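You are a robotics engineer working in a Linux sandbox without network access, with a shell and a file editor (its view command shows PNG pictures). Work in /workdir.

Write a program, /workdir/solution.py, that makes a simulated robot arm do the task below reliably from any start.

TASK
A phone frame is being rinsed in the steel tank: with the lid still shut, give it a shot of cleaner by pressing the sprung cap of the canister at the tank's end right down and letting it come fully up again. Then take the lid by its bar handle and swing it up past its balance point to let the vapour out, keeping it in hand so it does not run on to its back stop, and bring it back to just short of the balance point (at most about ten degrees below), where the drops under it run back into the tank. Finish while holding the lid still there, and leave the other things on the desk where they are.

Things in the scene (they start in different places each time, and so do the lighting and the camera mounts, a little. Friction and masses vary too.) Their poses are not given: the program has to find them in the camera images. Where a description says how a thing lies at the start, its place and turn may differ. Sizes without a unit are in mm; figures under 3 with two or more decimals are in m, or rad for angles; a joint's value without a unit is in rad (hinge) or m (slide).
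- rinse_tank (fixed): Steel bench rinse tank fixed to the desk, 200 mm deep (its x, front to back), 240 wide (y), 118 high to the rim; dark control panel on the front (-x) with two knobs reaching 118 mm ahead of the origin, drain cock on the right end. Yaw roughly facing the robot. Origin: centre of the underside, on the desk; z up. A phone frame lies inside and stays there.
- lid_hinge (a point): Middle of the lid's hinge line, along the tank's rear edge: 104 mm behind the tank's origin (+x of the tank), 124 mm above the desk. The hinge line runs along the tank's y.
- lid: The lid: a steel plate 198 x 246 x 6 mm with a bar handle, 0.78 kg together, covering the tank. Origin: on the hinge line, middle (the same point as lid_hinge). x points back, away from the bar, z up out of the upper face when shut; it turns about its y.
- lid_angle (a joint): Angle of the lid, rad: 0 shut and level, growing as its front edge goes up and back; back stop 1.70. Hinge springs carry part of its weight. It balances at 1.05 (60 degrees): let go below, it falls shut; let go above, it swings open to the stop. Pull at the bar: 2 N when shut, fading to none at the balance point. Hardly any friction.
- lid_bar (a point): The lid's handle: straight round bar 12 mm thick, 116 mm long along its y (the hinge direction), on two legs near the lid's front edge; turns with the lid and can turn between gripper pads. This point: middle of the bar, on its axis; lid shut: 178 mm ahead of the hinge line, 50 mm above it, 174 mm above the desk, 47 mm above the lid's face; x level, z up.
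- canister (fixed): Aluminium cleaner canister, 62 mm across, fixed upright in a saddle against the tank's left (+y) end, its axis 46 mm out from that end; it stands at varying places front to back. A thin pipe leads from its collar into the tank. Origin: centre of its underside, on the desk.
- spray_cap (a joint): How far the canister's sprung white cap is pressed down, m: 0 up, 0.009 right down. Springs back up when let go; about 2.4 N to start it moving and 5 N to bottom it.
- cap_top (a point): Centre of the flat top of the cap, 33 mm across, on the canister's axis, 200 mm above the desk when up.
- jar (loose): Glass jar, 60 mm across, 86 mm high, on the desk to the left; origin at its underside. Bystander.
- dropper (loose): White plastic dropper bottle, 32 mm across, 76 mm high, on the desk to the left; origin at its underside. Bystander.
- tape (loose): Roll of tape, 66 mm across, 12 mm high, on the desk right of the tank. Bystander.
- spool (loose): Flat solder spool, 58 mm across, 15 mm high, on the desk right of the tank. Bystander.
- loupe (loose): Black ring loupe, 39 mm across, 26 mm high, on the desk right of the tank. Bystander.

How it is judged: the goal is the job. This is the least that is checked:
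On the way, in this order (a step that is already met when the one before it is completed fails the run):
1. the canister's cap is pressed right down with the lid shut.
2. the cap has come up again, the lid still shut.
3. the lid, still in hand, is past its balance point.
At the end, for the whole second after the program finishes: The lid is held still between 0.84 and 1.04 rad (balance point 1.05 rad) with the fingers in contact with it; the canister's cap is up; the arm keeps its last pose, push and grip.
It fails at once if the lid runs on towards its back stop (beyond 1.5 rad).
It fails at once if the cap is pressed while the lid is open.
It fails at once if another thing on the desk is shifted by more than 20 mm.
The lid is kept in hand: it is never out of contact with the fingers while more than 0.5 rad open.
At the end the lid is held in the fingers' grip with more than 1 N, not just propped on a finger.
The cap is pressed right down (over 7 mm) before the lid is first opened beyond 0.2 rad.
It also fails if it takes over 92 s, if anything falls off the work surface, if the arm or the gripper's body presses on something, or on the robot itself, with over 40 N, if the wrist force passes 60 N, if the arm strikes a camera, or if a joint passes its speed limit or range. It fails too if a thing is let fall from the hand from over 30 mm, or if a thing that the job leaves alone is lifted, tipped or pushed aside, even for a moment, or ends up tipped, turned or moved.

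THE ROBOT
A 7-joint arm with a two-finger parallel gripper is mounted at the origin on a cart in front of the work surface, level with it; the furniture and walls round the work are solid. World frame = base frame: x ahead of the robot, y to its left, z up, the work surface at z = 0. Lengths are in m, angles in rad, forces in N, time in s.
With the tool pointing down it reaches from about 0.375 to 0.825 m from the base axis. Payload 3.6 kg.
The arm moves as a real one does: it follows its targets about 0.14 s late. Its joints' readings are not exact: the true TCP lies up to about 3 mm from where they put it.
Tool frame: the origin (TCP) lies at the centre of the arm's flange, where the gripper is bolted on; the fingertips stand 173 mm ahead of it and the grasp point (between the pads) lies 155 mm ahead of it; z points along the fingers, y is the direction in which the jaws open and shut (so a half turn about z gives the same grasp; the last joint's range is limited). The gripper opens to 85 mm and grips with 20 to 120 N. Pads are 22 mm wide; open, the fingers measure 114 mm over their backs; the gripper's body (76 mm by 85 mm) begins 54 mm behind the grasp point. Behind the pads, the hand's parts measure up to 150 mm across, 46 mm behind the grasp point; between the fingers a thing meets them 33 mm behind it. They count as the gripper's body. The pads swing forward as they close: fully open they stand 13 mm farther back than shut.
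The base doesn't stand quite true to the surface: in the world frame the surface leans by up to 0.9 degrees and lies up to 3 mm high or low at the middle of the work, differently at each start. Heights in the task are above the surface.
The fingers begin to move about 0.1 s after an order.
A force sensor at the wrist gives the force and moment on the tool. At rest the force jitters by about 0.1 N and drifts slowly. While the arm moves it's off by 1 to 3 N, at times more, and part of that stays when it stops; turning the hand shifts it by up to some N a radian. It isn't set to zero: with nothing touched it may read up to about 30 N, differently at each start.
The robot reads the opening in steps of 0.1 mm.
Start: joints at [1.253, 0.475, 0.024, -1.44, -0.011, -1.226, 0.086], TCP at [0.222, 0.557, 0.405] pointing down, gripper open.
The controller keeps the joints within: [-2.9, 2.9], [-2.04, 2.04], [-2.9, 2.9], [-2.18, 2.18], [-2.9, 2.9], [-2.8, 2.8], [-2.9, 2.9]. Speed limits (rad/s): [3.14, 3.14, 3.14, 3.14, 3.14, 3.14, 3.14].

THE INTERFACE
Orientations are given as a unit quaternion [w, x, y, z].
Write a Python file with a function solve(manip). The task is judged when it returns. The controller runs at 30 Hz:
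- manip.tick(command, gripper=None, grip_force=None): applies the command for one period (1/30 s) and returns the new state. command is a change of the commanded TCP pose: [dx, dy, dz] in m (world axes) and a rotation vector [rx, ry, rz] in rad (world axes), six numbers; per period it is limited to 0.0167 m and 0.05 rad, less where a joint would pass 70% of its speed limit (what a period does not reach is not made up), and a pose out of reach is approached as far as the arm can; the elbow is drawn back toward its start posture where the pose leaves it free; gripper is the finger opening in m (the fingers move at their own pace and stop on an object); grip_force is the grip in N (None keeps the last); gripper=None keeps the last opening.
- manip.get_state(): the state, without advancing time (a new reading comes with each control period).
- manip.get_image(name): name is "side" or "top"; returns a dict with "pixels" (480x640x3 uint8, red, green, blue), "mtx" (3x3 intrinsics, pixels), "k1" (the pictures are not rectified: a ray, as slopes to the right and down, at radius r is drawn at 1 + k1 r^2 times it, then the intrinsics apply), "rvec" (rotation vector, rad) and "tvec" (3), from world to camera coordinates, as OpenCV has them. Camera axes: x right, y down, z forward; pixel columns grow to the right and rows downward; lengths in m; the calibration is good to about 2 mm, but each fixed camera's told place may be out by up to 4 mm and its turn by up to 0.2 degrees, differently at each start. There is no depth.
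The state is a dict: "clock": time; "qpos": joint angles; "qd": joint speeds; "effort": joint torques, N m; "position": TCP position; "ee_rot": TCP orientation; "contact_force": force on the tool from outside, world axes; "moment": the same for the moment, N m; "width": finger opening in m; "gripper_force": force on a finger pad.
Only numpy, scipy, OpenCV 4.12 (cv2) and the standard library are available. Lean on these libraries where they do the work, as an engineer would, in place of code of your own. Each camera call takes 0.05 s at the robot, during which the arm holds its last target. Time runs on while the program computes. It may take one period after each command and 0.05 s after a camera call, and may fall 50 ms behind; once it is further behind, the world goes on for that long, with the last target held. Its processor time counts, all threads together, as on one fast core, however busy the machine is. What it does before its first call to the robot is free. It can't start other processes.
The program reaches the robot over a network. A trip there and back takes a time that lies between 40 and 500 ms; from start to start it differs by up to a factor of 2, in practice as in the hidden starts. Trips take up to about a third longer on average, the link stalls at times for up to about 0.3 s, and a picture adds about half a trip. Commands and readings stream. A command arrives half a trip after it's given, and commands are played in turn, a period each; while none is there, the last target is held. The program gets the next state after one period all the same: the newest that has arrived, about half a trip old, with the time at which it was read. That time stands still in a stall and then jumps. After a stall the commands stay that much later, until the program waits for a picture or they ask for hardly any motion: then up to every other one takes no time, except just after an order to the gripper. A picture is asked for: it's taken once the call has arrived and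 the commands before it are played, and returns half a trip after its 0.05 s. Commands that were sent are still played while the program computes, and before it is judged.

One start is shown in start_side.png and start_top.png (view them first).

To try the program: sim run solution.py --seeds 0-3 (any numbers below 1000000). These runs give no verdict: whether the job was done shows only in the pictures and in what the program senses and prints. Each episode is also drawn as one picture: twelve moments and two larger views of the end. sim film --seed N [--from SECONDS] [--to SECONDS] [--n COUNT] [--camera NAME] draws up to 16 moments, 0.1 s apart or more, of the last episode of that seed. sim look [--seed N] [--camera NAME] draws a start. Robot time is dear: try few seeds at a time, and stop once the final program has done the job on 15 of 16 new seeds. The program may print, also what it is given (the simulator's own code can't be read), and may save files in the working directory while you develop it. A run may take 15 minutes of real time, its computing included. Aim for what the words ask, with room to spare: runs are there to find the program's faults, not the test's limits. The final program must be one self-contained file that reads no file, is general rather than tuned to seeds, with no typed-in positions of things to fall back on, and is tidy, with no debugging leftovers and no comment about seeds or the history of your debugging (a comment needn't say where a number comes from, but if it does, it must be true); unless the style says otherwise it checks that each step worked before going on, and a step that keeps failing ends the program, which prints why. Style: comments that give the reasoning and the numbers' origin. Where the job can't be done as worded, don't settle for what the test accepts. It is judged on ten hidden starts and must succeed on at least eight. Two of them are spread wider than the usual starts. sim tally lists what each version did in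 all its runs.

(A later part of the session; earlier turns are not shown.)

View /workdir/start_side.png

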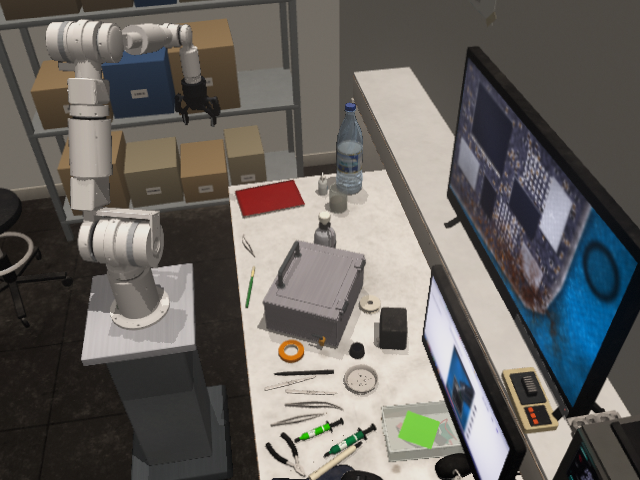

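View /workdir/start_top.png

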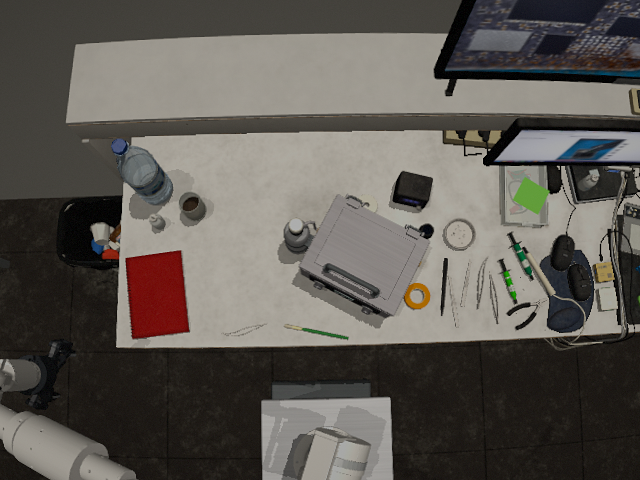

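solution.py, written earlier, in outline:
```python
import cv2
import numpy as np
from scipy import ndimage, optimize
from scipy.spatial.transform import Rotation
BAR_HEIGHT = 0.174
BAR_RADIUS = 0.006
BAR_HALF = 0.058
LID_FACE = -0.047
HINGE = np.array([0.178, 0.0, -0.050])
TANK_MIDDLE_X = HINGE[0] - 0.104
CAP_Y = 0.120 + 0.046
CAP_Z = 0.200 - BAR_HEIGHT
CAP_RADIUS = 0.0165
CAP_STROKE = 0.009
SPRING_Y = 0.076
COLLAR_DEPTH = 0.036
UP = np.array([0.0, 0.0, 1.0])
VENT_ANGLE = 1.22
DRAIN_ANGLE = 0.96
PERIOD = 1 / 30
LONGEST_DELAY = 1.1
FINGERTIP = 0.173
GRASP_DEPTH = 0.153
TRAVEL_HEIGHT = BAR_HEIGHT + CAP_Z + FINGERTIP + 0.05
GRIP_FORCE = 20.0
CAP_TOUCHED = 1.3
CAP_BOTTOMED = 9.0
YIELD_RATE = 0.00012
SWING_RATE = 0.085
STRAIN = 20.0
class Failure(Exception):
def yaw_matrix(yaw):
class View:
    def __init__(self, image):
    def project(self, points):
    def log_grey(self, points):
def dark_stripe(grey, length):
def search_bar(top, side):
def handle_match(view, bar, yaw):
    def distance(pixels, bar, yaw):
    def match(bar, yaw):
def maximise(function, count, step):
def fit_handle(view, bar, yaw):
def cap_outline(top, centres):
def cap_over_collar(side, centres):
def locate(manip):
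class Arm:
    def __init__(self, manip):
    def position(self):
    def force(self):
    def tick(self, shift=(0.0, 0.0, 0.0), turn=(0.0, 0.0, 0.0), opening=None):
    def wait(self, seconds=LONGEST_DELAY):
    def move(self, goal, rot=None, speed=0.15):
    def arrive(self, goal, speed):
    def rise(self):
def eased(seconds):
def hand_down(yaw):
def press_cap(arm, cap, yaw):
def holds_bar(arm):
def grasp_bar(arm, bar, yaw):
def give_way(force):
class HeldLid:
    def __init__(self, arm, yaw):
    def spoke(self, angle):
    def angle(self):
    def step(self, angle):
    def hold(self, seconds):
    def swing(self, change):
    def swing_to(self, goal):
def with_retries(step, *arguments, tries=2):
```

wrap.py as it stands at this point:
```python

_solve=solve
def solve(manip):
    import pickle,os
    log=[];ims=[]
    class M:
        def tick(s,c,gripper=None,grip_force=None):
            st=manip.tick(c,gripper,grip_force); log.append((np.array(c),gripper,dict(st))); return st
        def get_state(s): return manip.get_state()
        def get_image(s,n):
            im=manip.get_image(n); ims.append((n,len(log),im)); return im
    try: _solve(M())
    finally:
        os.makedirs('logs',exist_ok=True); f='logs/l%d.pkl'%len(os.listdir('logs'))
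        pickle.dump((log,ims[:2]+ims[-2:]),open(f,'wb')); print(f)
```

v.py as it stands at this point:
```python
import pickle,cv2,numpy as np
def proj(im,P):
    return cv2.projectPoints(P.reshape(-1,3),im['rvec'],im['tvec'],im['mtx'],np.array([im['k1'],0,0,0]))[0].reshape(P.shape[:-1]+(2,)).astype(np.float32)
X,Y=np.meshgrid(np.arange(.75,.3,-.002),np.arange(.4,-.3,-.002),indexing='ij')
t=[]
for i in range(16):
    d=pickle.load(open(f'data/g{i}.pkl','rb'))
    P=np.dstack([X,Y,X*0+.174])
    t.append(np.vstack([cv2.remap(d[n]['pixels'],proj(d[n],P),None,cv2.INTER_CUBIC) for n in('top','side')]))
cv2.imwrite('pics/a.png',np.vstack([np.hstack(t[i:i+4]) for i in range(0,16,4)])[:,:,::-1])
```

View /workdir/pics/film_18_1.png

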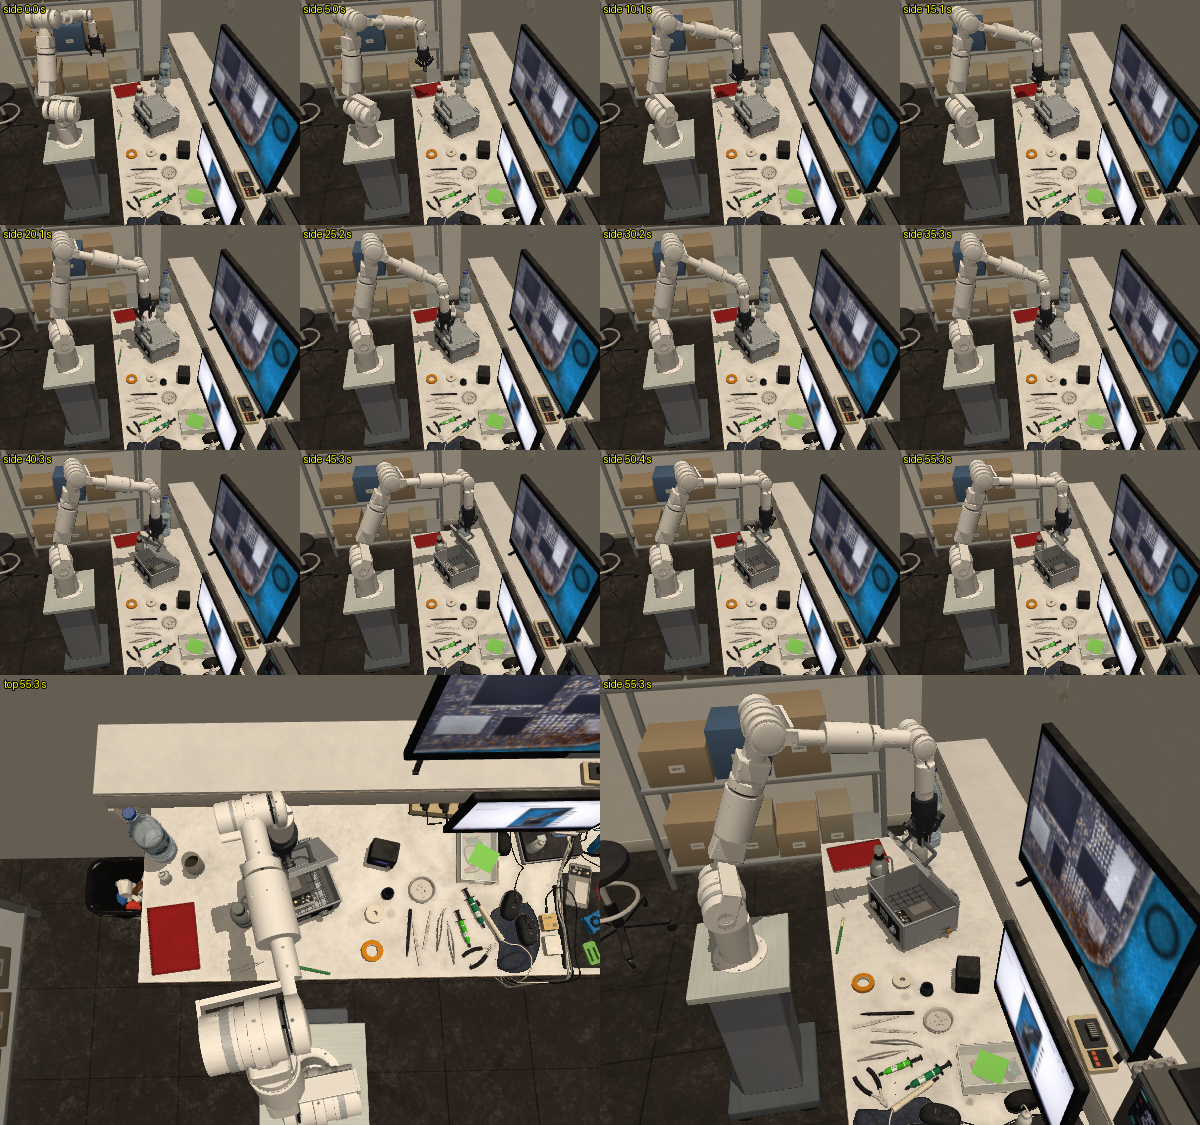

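```bash
cd /workdir; python3 - <<'E'
s=open('wrap.py').read()
s=s.replace("    try: _solve(M())\n","    try:\n        m=M(); _solve(m); m.get_image('top'); m.get_image('side')\n")
open('wrap.py','w').write(s)
E
cat solution.py wrap.py > dev.py; sim run dev.py --seeds 20-23
cat > chk.py <<'E'
import sys,pickle; from solution import *
t=[]
for f in sys.argv[1:]:
    log,ims=pickle.load(open(f,'rb'))
    top,side,side2=View(ims[0][2]),View(ims[1][2]),View(ims[-1][2])
    _,b,y=search_bar(top,side); b,y,_=fit_handle(top,b,y); sb,sy,_=fit_handle(side,b,y); R=yaw_matrix(y)
    c=side.project(sb+R@[.1,0,.04]); k=4; o=c-[60,60]
    im=cv2.warpAffine(ims[-1][2]['pixels'],np.array([[k,0,-k*o[0]],[0,k,-k*o[1]]]),(480,480),flags=cv2.INTER_CUBIC)
    for a,col in((.84,(255,0,0)),(.96,(0,255,0)),(1.04,(0,0,255))):
        for l in([-.178,-.058,.05],[-.178,-.058,.003],[-.198,-.123,.003],[-.198,.123,.003]):
            p=(side.project(sb+R@(HINGE+Rotation.from_euler('y',a).apply(l)))-o)*k; cv2.circle(im,tuple(p.round().astype(int)),2,col,-1)
    t.append(im)
    P=np.array([l[2]['position'] for l in log[-15:]]); print(f,b.round(3),round(np.degrees(y)),'end motion mm',(np.ptp(P,axis=0)*1e3).round(2),'qmax',np.abs([l[2]['qpos'] for l in log]).max(0).round(2))
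while len(t)%4: t.append(t[0]*0)
cv2.imwrite('pics/a.png',np.vstack([np.hstack(t[i:i+4]) for i in range(0,len(t),4)])[:,:,::-1])
E
python3 chk.py logs/l[2-5].pkl
```

View /workdir/pics/a.png

```text
seed 20: ran (56.23 s, 1.66 s of it while the program computed)
  peaks (forces smoothed over 0.04 s; joint_speed as a share of its limit): {'wrist_N': 15.26, 'joint_speed': 0.34}
  printed:
    cap: pressed 9.4 mm, came back to 0.5 mm below its first height
    bar: +0.6 mm from where it was seen, 11.3 mm between the pads
    lid: at 1.21 rad
    lid: at 0.95 rad
    done: holding the lid at 0.95 rad
    logs/l5.pkl
seed 21: ran (57.74 s, 1.43 s of it while the program computed)
  peaks (forces smoothed over 0.04 s; joint_speed as a share of its limit): {'wrist_N': 21.76, 'joint_speed': 0.19}
  printed:
    cap: pressed 9.4 mm, came back to 0.3 mm below its first height
    bar: +0.1 mm from where it was seen, 11.3 mm between the pads
    lid: at 1.21 rad
    lid: at 0.95 rad
    done: holding the lid at 0.95 rad
    logs/l4.pkl
seed 22: ran (56.9 s, 1.5 s of it while the program computed)
  peaks (forces smoothed over 0.04 s; joint_speed as a share of its limit): {'wrist_N': 19.82, 'joint_speed': 0.2}
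  printed:
    cap: pressed 9.3 mm, came back to 0.1 mm below its first height
    bar: +0.0 mm from where it was seen, 11.3 mm between the pads
    lid: at 1.21 rad
    lid: at 0.95 rad
    done: holding the lid at 0.95 rad
    logs/l3.pkl
seed 23: stopped at 44.43 s: the arm or the gripper's body pressed on something with over 40 N (gripper body on shelf_c0) (44.43 s, 1.55 s of it while the program computed)
  peaks (forces smoothed over 0.04 s; joint_speed as a share of its limit): {'wrist_N': 41.5, 'joint_speed': 0.18}
  printed:
    cap: pressed 9.4 mm, came back to 0.2 mm below its first height
    bar: -0.0 mm from where it was seen, 11.3 mm between the pads
    logs/l2.pkl
seed 20 drawn, picture: /workdir/pics/film_22_20.png
seed 21 drawn, picture: /workdir/pics/film_22_21.png
seed 22 drawn, picture: /workdir/pics/film_22_22.png
seed 23 drawn, picture: /workdir/pics/film_22_23.png
4 run
logs/l2.pkl [0.531 0.059 0.174] -3 end motion mm [6.07 0.3  1.19] qmax [1.25 0.59 0.08 1.73 0.03 1.44 1.35]
logs/l3.pkl [0.436 0.11  0.174] -3 end motion mm [0.06 0.01 0.01] qmax [1.26 0.48 0.11 1.94 0.05 1.36 1.25]
logs/l4.pkl [0.491 0.076 0.174] -25 end motion mm [0.06 0.02 0.02] qmax [1.26 0.6  0.07 1.84 0.03 1.4  1.02]
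logs/l5.pkl [0.432 0.111 0.174] 30 end motion mm [0.04 0.03 0.01] qmax [1.25 0.48 0.17 1.94 0.06 1.37 1.82]
```

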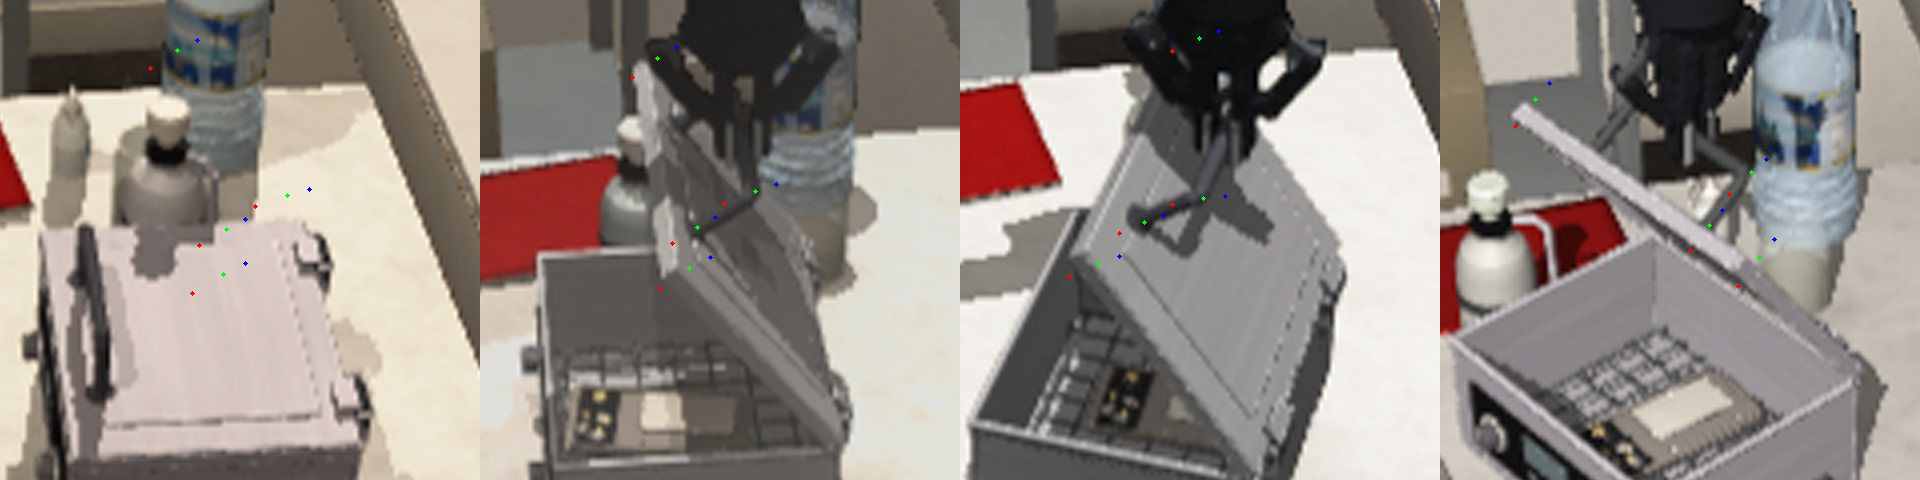

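```bash
cd /workdir; python3 - <<'E'
import pickle,numpy as np
log,_=pickle.load(open('logs/l2.pkl','rb'))
f0=log[850][2]['contact_force']
for l in log[-60::4]: s=l[2]; print(round(s['clock'],2),s['position'].round(4),(s['contact_force']-log[0][2]['contact_force']).round(1),s['moment'].round(2))
E
sim film --seed 23 --from 43.5 --to 44.4 --n 2 --camera side
python3 - <<'E'
import pickle; from solution import *
d=pickle.load(open('data/g1.pkl','rb'))
cv2.imwrite('pics/b.png',np.hstack([cv2.resize(d['top']['pixels'][0:240,40:360],None,fx=3,fy=3),cv2.resize(d['side']['pixels'][40:280,280:540],None,fx=3,fy=3)])[:,:,::-1])
E
```

View /workdir/pics/film_22_23.png

View /workdir/pics/b.png

```text
42.25 [0.6249 0.0555 0.4508] [-5.2  1.   5.6] [ 0.02  1.07 -0.22]
42.38 [0.6275 0.0553 0.4522] [-4.9  0.9  5.4] [-0.    0.95 -0.22]
42.5 [0.6299 0.0552 0.4534] [-4.4  1.4  5.5] [ 0.01  0.93 -0.22]
42.65 [0.6329 0.0551 0.4549] [-4.9  1.   4.8] [ 0.02  0.88 -0.22]
42.77 [0.6353 0.055  0.456 ] [-5.3  1.2  5.7] [ 0.03  0.97 -0.22]
42.91 [0.6379 0.0549 0.4572] [-4.7  1.3  5.5] [ 0.02  0.85 -0.23]
43.05 [0.6407 0.0547 0.4581] [-4.5  1.5  5.2] [ 0.04  0.77 -0.22]
43.17 [0.6431 0.0546 0.4589] [-4.2  2.   6. ] [ 0.11  0.78 -0.22]
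43.33 [0.6459 0.0544 0.4598] [-3.5  1.7  4.8] [ 0.13  0.7  -0.22]
43.46 [0.6484 0.0543 0.4606] [-3.4  2.3  5.2] [ 0.21  0.69 -0.2 ]
43.55 [0.6501 0.0542 0.4611] [-3.5  2.3  4.9] [ 0.22  0.65 -0.2 ]
43.71 [0.6529 0.054  0.4618] [-3.3  2.5  5.5] [ 0.3   0.63 -0.2 ]
43.85 [0.6554 0.0539 0.4625] [-3.4  3.1  5.5] [ 0.39  0.61 -0.2 ]
43.97 [0.6574 0.0538 0.463 ] [-3.3  3.5  5.3] [ 0.4   0.57 -0.2 ]
44.1 [0.6588 0.0537 0.4631] [-13.6   3.8   6.3] [ 0.5   1.33 -0.12]
picture: /workdir/pics/part_0_23.png
```

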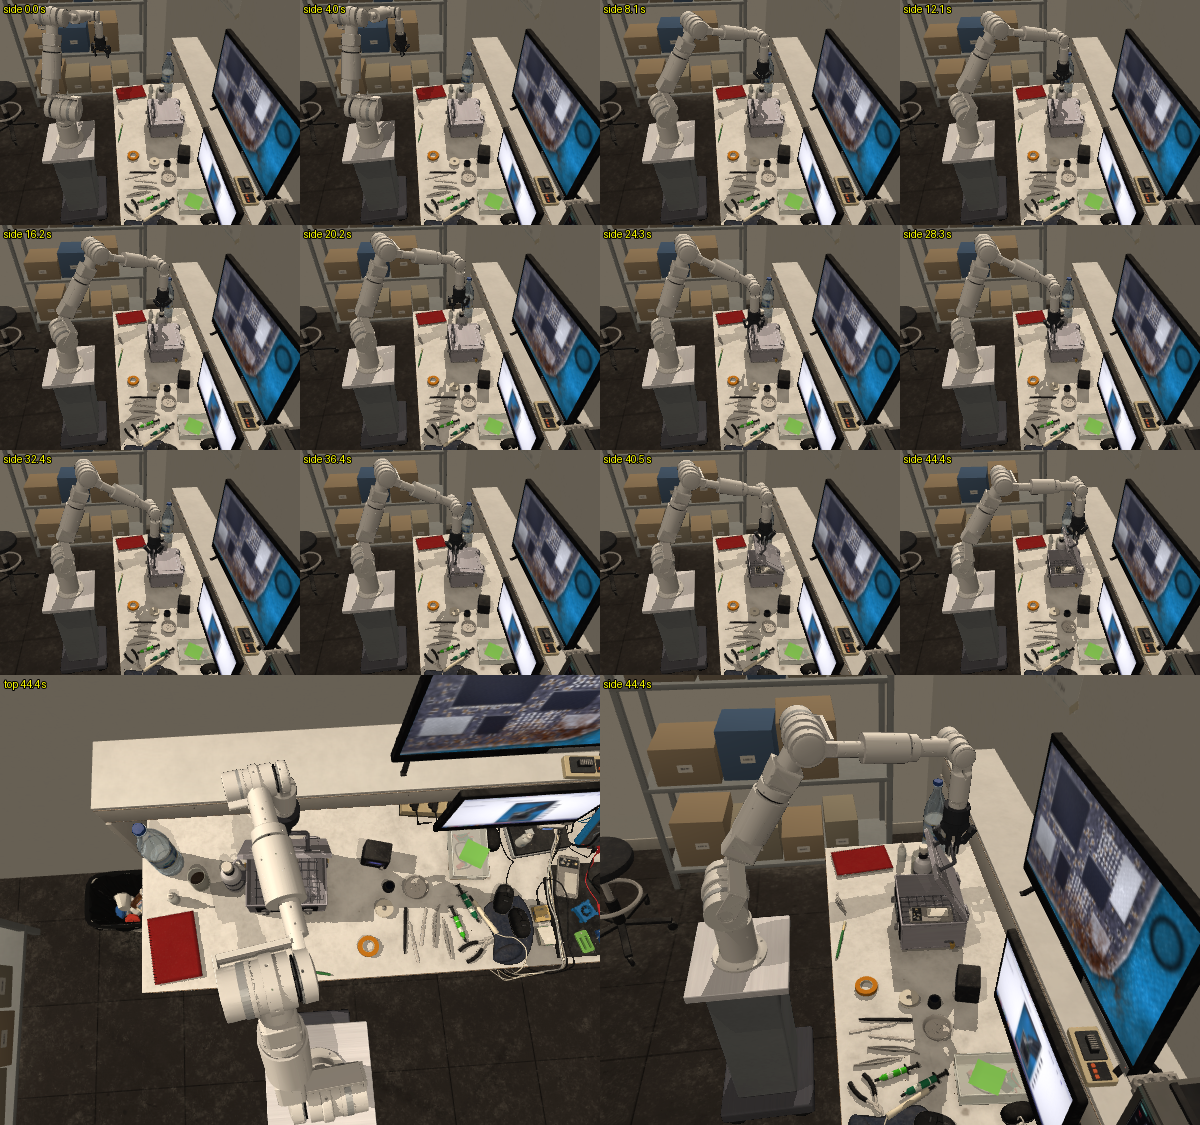

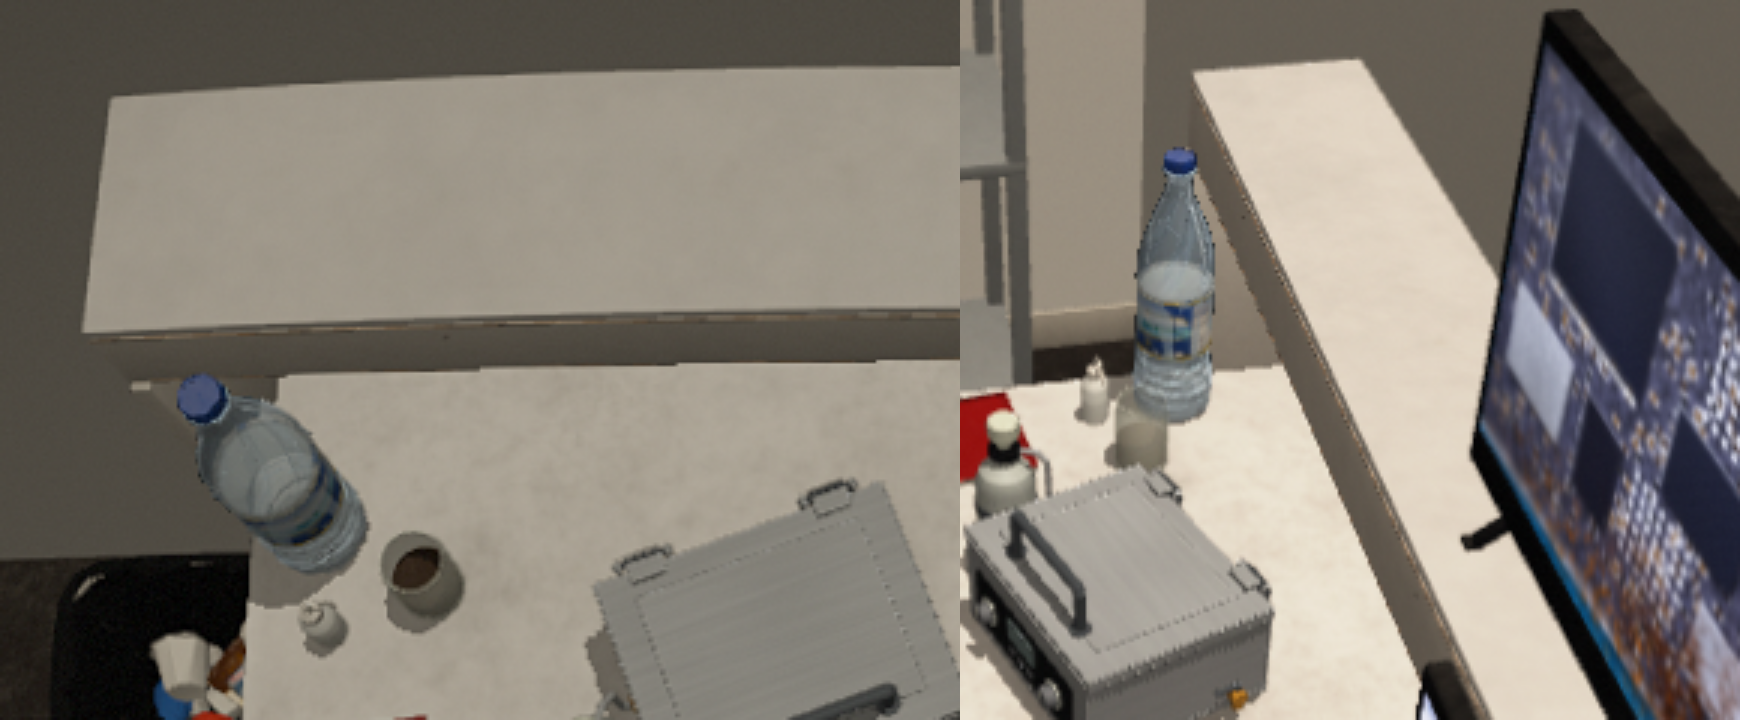

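```bash
cd /workdir; cat > sh.py <<'E'
import pickle; from solution import *
d=pickle.load(open('data/g1.pkl','rb')); top,side=View(d['top']),View(d['side'])
def tri(a,b):
    r=optimize.least_squares(lambda p:np.r_[top.project(p)-a,side.project(p)-b],[.7,.5,.3]); return r.x.round(3),r.fun.round(1)
print(tri([68,110],[357.5,64]),tri([76.7,32.3],[413.5,59.5]))
# plane x=0.72 seen by both cameras; edges vs. height
for x in(.71,.72,.73):
  for v in(top,side):
    z=np.arange(.2,.5,.002); P=np.stack(np.broadcast_arrays(x,np.linspace(0,.25,20)[:,None],z[None]),-1)
    g=np.gradient(v.log_grey(P).mean(0)); print(x,'fall at',z[g.argmin()].round(3),'rise at',z[g.argmax()].round(3))
# is the shelf in the same place in each start?
for i in range(16):
    d=pickle.load(open(f'data/g{i}.pkl','rb')); o=[]
    for v in(View(d['top']),View(d['side'])):
        x=np.arange(.68,.78,.001); P=np.stack(np.broadcast_arrays(x[None],np.linspace(0,.25,20)[:,None],.385),-1)
        o.append(x[np.gradient(v.log_grey(P).mean(0)).argmax()].round(3))
    print(o,end=' ')
log,ims=pickle.load(open('logs/l3.pkl','rb')); s=log[-1][2]; v=View(ims[-1][2]); c=v.project(s['position']-[0,0,.04]);k=6;o=c-[60,70]
im=cv2.warpAffine(ims[-1][2]['pixels'],np.array([[k,0,-k*o[0]],[0,k,-k*o[1]]]),(720,840),flags=cv2.INTER_CUBIC)
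im=(255*(im/255)**.55).astype(np.uint8)
for z in np.arange(-.18,.15,.02):
    for x in np.arange(-.08,.081,.02): cv2.circle(im,tuple(((v.project(s['position']+[x,0,z])-o)*k).round().astype(int)),2,(255,0,0) if abs(z)>.001 else (0,0,255),-1)
cv2.imwrite('pics/a.png',im[:,:,::-1])
E
python3 sh.py
```

View /workdir/pics/a.png

```text
(array([0.734, 0.536, 0.37 ]), array([-0. , -0.8, -1.1,  0.5])) (array([0.92 , 0.538, 0.366]), array([-0.1, -0.9, -1.1,  0.6]))
0.71 fall at 0.328 rise at 0.416
0.71 fall at 0.34 rise at 0.428
0.72 fall at 0.302 rise at 0.394
0.72 fall at 0.316 rise at 0.406
0.73 fall at 0.278 rise at 0.37
0.73 fall at 0.29 rise at 0.384
[np.float64(0.719), np.float64(0.719)] [np.float64(0.724), np.float64(0.729)] [np.float64(0.727), np.float64(0.724)] [np.float64(0.728), np.float64(0.723)] [np.float64(0.721), np.float64(0.722)] [np.float64(0.729), np.float64(0.733)] [np.float64(0.722), np.float64(0.724)] [np.float64(0.723), np.float64(0.719)] [np.float64(0.724), np.float64(0.725)] [np.float64(0.727), np.float64(0.726)] [np.float64(0.73), np.float64(0.72)] [np.float64(0.714), np.float64(0.721)] [np.float64(0.72), np.float64(0.715)] [np.float64(0.719), np.float64(0.717)] [np.float64(0.728), np.float64(0.724)] [np.float64(0.721), np.float64(0.719)]
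```

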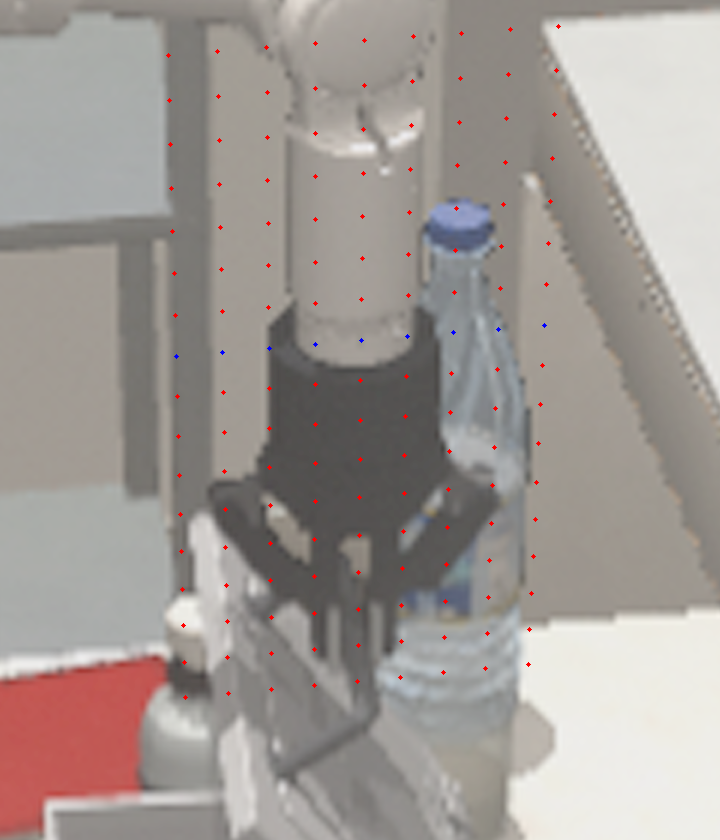

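```bash
cd /workdir; cat > sh2.py <<'E'
import pickle,glob; from solution import *
o=[]
for i in range(16):
    d=pickle.load(open(f'data/g{i}.pkl','rb')); vs=View(d['top']),View(d['side'])
    px=[cv2.cornerSubPix(v.grey,v.project(np.array([.73,.536,.375])).astype('f').reshape(1,1,2),(6,6),(-1,-1),(3,40,.01)).ravel() for v in vs]
    r=optimize.least_squares(lambda p:np.r_[vs[0].project(p)-px[0],vs[1].project(p)-px[1]],[.7,.5,.3]); o.append(r.x)
print(np.median(o,0),np.std(o,0))
# bar slide along pads
for n in(1,3,4,5):
    log,ims=pickle.load(open(f'logs/l{n}.pkl','rb')); g=[i for i,l in enumerate(log) if l[2]['gripper_force']>15][0]+60
    y=Rotation.from_quat(log[g][2]['ee_rot'],scalar_first=True).apply([0,1,0]); y[2]=0
    D=np.array([l[2]['position']-log[g][2]['position'] for l in log[g::45]]); a=.178-D@y
    print(n,((np.sqrt(.178**2+.05**2-a*a)-.05-D[:,2])*1e3).round(1))
E
python3 sh2.py; mkdir -p looks; time (for s in $(seq 100 159); do for c in top side; do f=$(sim look --seed $s --camera $c | awk '{print $2}'); mv $f looks/${s}_$c.png; done; done); ls looks | wc -l
```

```text
[0.72397351 0.52792601 0.3848699 ] [0.00444128 0.00523607 0.00758359]
1 [ 0.   0.2  2.5  3.3  1.5 -0.7 -1.4 -2.4 -3.3 -3.3 -3.4 -3.3 -3.3 -3.5
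 -4.5 -4.6]
3 [ 0.   0.7  4.2  2.5  0.9 -1.5 -1.6 -3.  -3.7 -3.4 -3.7 -3.6 -3.6 -4.1
 -3.1 -3.1]
4 [ 0.   0.7  2.9  1.7  0.3 -1.5 -1.4 -2.7 -2.7 -2.6 -2.8 -2.7 -2.6 -3.3
 -3.2 -3.1]
5 [ 0.   0.5  3.9  2.2  0.3 -2.  -3.5 -4.8 -3.9 -4.3 -4.1 -4.1 -4.1 -4.4
 -5.1 -5.2]
120

real	4m40.537s
user	0m3.634s
sys	0m1.107s
```

```bash
cd /workdir; cat > lk.py <<'E'
import pickle,glob; from solution import *
sift=cv2.SIFT_create(contrastThreshold=.015)
def feats(px): return sift.detectAndCompute(cv2.resize(cv2.cvtColor(px,cv2.COLOR_RGB2GRAY),None,fx=2,fy=2),None)
refs=[pickle.load(open(f'data/g{i}.pkl','rb')) for i in (0,3,6)]
RF={n:[feats(r[n]['pixels']) for r in refs] for n in('top','side')}
def calib(px,n):
    k,d=feats(px); W=[];U=[]
    for r,(k0,d0) in zip(refs[:1],RF[n]):
        im=r[n]; v=View(im); D=np.array([im['k1'],0,0,0])
        for a,b in cv2.BFMatcher().knnMatch(d0,d,2):
            if a.distance<.8*b.distance:
                s=cv2.undistortPoints(np.array([[k0[a.queryIdx].pt]])/2-.25,im['mtx'],D).ravel(); ray=v.rot.T@np.r_[s,1]; p=v.eye-ray*v.eye[2]/ray[2]
                if .31<p[0]<.85 and -.85<p[1]<.55: W.append(p);U.append(np.array(k[a.trainIdx].pt)/2-.25)
    W,U=np.array(W),np.array(U); v0=np.r_[im['rvec'],im['tvec']]
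    f=lambda x:np.r_[(cv2.projectPoints(W,x[:3],x[3:],im['mtx'],D)[0][:,0]-U).ravel(),(x-v0)*20]
    x=v0
    for sc in(10,3,.7): x=optimize.least_squares(f,x,loss='cauchy',f_scale=sc).x
    return dict(im,pixels=px,rvec=x[:3],tvec=x[3:])
out={s:{n:calib(cv2.imread(f'looks/{s}_{n}.png')[:,:,::-1].copy(),n) for n in('top','side')} for s in range(100,160)}
pickle.dump(out,open('looks.pkl','wb'))
E
python3 lk.py; cat > lk2.py <<'E'
import pickle; from solution import *
L=pickle.load(open('looks.pkl','rb')); t=[];rows=[]
class M:
    def __init__(s,d): s.d=d
    def get_image(s,n): return s.d[n]
for s,d in L.items():
    try: bar,yaw,cap=locate(M(d))[:3]
    except Failure as e: print(s,e); continue
    rows.append((bar[0]+.164*np.cos(yaw),s,bar[0],bar[1],np.degrees(yaw),bar[0]+.074*np.cos(yaw),cap[0],cap[1]))
    v=View(d['top']); c=v.project(bar+yaw_matrix(yaw)@[.07,.03,0]); o=c-[90,80]; im=cv2.warpAffine(d['top']['pixels'],np.array([[1,0,-o[0]],[0,1,-o[1]]]),(180,160))
    for p in(cap,bar+yaw_matrix(yaw)@[0,.058,0],bar-yaw_matrix(yaw)@[0,.058,0]): cv2.circle(im,tuple((v.project(p)-o).round().astype(int)),2,(255,0,0),-1)
    t.append(im)
np.set_printoptions(suppress=True); print(np.array(sorted(rows)).round(3))
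while len(t)%10: t.append(t[0]*0)
cv2.imwrite('pics/a.png',np.vstack([np.hstack(t[i:i+10]) for i in range(0,len(t),10)])[:,:,::-1])
E
python3 lk2.py
```

View /workdir/pics/a.png

```text
[[  0.571 102.      0.414   0.053  16.861   0.485   0.439   0.234]
 [  0.574 151.      0.419   0.106  18.421   0.489   0.414   0.284]
 [  0.576 126.      0.413   0.087  -5.795   0.486   0.456   0.251]
 [  0.577 131.      0.42    0.094  16.577   0.49    0.393   0.259]
 [  0.581 147.      0.417   0.066  -2.034   0.491   0.507   0.229]
 [  0.581 152.      0.418   0.081   8.115   0.492   0.456   0.254]
 [  0.581 144.      0.427   0.09  -19.827   0.497   0.523   0.232]
 [  0.582 132.      0.419  -0.003  -4.88    0.493   0.521   0.152]
 [  0.583 148.      0.419   0.102  -0.106   0.493   0.469   0.267]
 [  0.583 121.      0.419  -0.038  -2.258   0.493   0.492   0.125]
 [  0.584 127.      0.429   0.092  19.824   0.499   0.412   0.262]
 [  0.584 112.      0.428   0.092 -17.793   0.498   0.498   0.244]
 [  0.585 103.      0.424   0.082  11.736   0.497   0.48    0.263]
 [  0.586 158.      0.422   0.067   5.841   0.496   0.487   0.239]
 [  0.586 150.      0.422   0.109   0.427   0.496   0.496   0.277]
 [  0.588 155.      0.434   0.02  -19.222   0.503   0.522   0.163]
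 [  0.591 157.      0.427   0.024  -0.363   0.501   0.47    0.19 ]
 [  0.591 120.      0.44    0.073  22.542   0.508   0.438   0.251]
 [  0.592 113.      0.434   0.015 -16.211   0.505   0.534   0.158]
 [  0.593 133.      0.429   0.109  -0.295   0.503   0.498   0.272]
 [  0.594 111.      0.436  -0.044 -16.337   0.507   0.559   0.091]
 [  0.595 125.      0.454   0.038 -30.404   0.518   0.558   0.17 ]
 [  0.598 149.      0.434   0.027  -4.797   0.508   0.503   0.189]
 [  0.598 130.      0.457  -0.027 -30.512   0.52    0.61    0.073]
 [  0.599 115.      0.436   0.105  -2.123   0.509   0.455   0.27 ]
 [  0.6   123.      0.456  -0.071 -28.331   0.521   0.561   0.064]
 [  0.601 143.      0.441   0.038  11.978   0.513   0.481   0.217]
 [  0.601 107.      0.44    0.018  -9.909   0.513   0.525   0.172]
 [  0.602 116.      0.445   0.056 -16.161   0.516   0.55    0.198]
 [  0.603 114.      0.439  -0.093  -5.427   0.513   0.522   0.066]
 [  0.603 142.      0.441  -0.015  -9.912   0.514   0.553   0.134]
 [  0.604 136.      0.445  -0.045  13.818   0.517   0.492   0.138]
 [  0.605 145.      0.445  -0.066 -11.803   0.517   0.57    0.076]
 [  0.607 106.      0.465   0.069  30.521   0.529   0.47    0.263]
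 [  0.607 156.      0.444   0.048   5.907   0.517   0.463   0.218]
 [  0.609 129.      0.447   0.024  -8.366   0.52    0.553   0.175]
 [  0.609 153.      0.463   0.039  27.123   0.529   0.429   0.206]
 [  0.613 110.      0.458   0.039  19.276   0.528   0.437   0.209]
 [  0.616 128.      0.471   0.001 -27.952   0.536   0.565   0.138]
 [  0.617 154.      0.46    0.105 -16.136   0.531   0.595   0.237]
 [  0.617 139.      0.46    0.085 -16.687   0.531   0.601   0.217]
 [  0.618 124.      0.462   0.043 -18.264   0.532   0.586   0.177]
 [  0.619 135.      0.457  -0.067   8.35    0.53    0.467   0.105]
 [  0.62  146.      0.457   0.01    6.394   0.531   0.534   0.184]
 [  0.624 138.      0.461   0.073  -8.137   0.535   0.576   0.223]
 [  0.639 117.      0.479   0.127 -12.264   0.551   0.571   0.275]
 [  0.639 118.      0.475   0.002   0.89    0.549   0.533   0.17 ]
 [  0.641 101.      0.478   0.106  -6.022   0.552   0.537   0.266]
 [  0.643 109.      0.482   0.071 -10.829   0.555   0.581   0.22 ]
 [  0.645 137.      0.482  -0.018  -4.879   0.555   0.553   0.143]
 [  0.649 159.      0.5     0.09  -24.891   0.568   0.666   0.196]
 [  0.656 141.      0.498   0.024 -15.807   0.569   0.606   0.166]
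 [  0.657 122.      0.507   0.053 -23.865   0.574   0.655   0.169]
 [  0.657 134.      0.506   0.001 -23.249   0.574   0.607   0.136]
 [  0.666 119.      0.507   0.116 -13.838   0.579   0.627   0.259]
 [  0.667 108.      0.504  -0.035   6.976   0.577   0.52    0.135]
 [  0.67  105.      0.507   0.123   2.385   0.58    0.555   0.293]
 [  0.674 140.      0.51    0.097  -1.196   0.584   0.586   0.261]
 [  0.685 100.      0.522   0.113  -6.229   0.595   0.641   0.268]
 [  0.685 104.      0.523   0.072  -8.593   0.596   0.595   0.228]]
```

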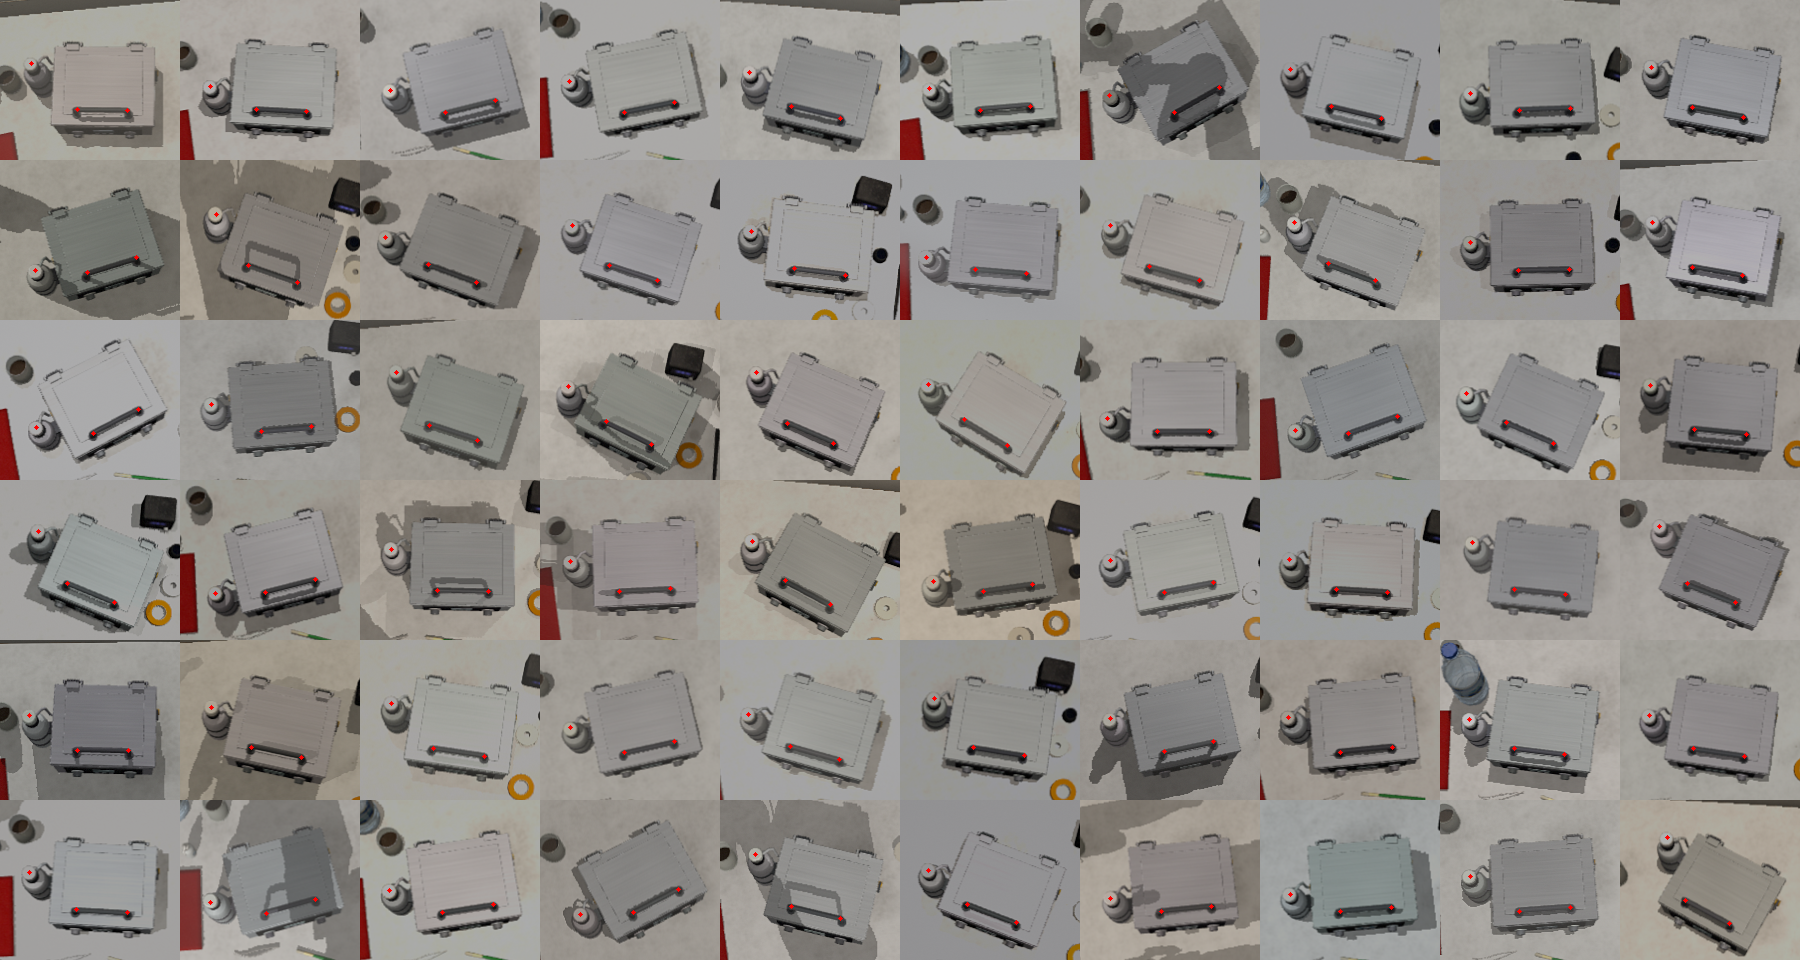

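```bash
cd /workdir; cat > bt.py <<'E'
import pickle; from solution import *
L=pickle.load(open('looks.pkl','rb')); o=[]
for s,d in L.items():
    px=[];vs=[]
    for n,roi in(('top',(60,260,80,260)),('side',(70,170,290,400))):
        im=d[n]['pixels'].astype(int); b=im[...,2]-im[...,:2].max(2); b=cv2.GaussianBlur(b.astype('f'),(0,0),2)[roi[0]:roi[1],roi[2]:roi[3]]
        i=np.unravel_index(b.argmax(),b.shape); px.append(np.array([i[1]+roi[2],i[0]+roi[0]])); vs.append(View(d[n]))
    r=optimize.least_squares(lambda p:np.r_[vs[0].project(p)-px[0],vs[1].project(p)-px[1]],[.7,.5,.3])
    if r.cost<20:o.append([s,*r.x])
o=np.array(o); np.set_printoptions(suppress=True); print(len(o),o[np.argsort(o[:,1])].round(3))
cv2.imwrite('pics/a.png',np.vstack([np.hstack([L[s][n]['pixels'] for n in('top','side')]) for s in(148,159)])[:,:,::-1])
E
python3 bt.py
```

View /workdir/pics/a.png

```text
9 [[157.      0.675   0.462   0.318]
 [121.      0.692   0.458   0.322]
 [130.      0.694   0.443   0.309]
 [150.      0.694   0.463   0.314]
 [147.      0.695   0.457   0.319]
 [115.      0.696   0.462   0.316]
 [119.      0.696   0.459   0.319]
 [141.      0.697   0.452   0.33 ]
 [100.      0.697   0.46    0.316]]
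```

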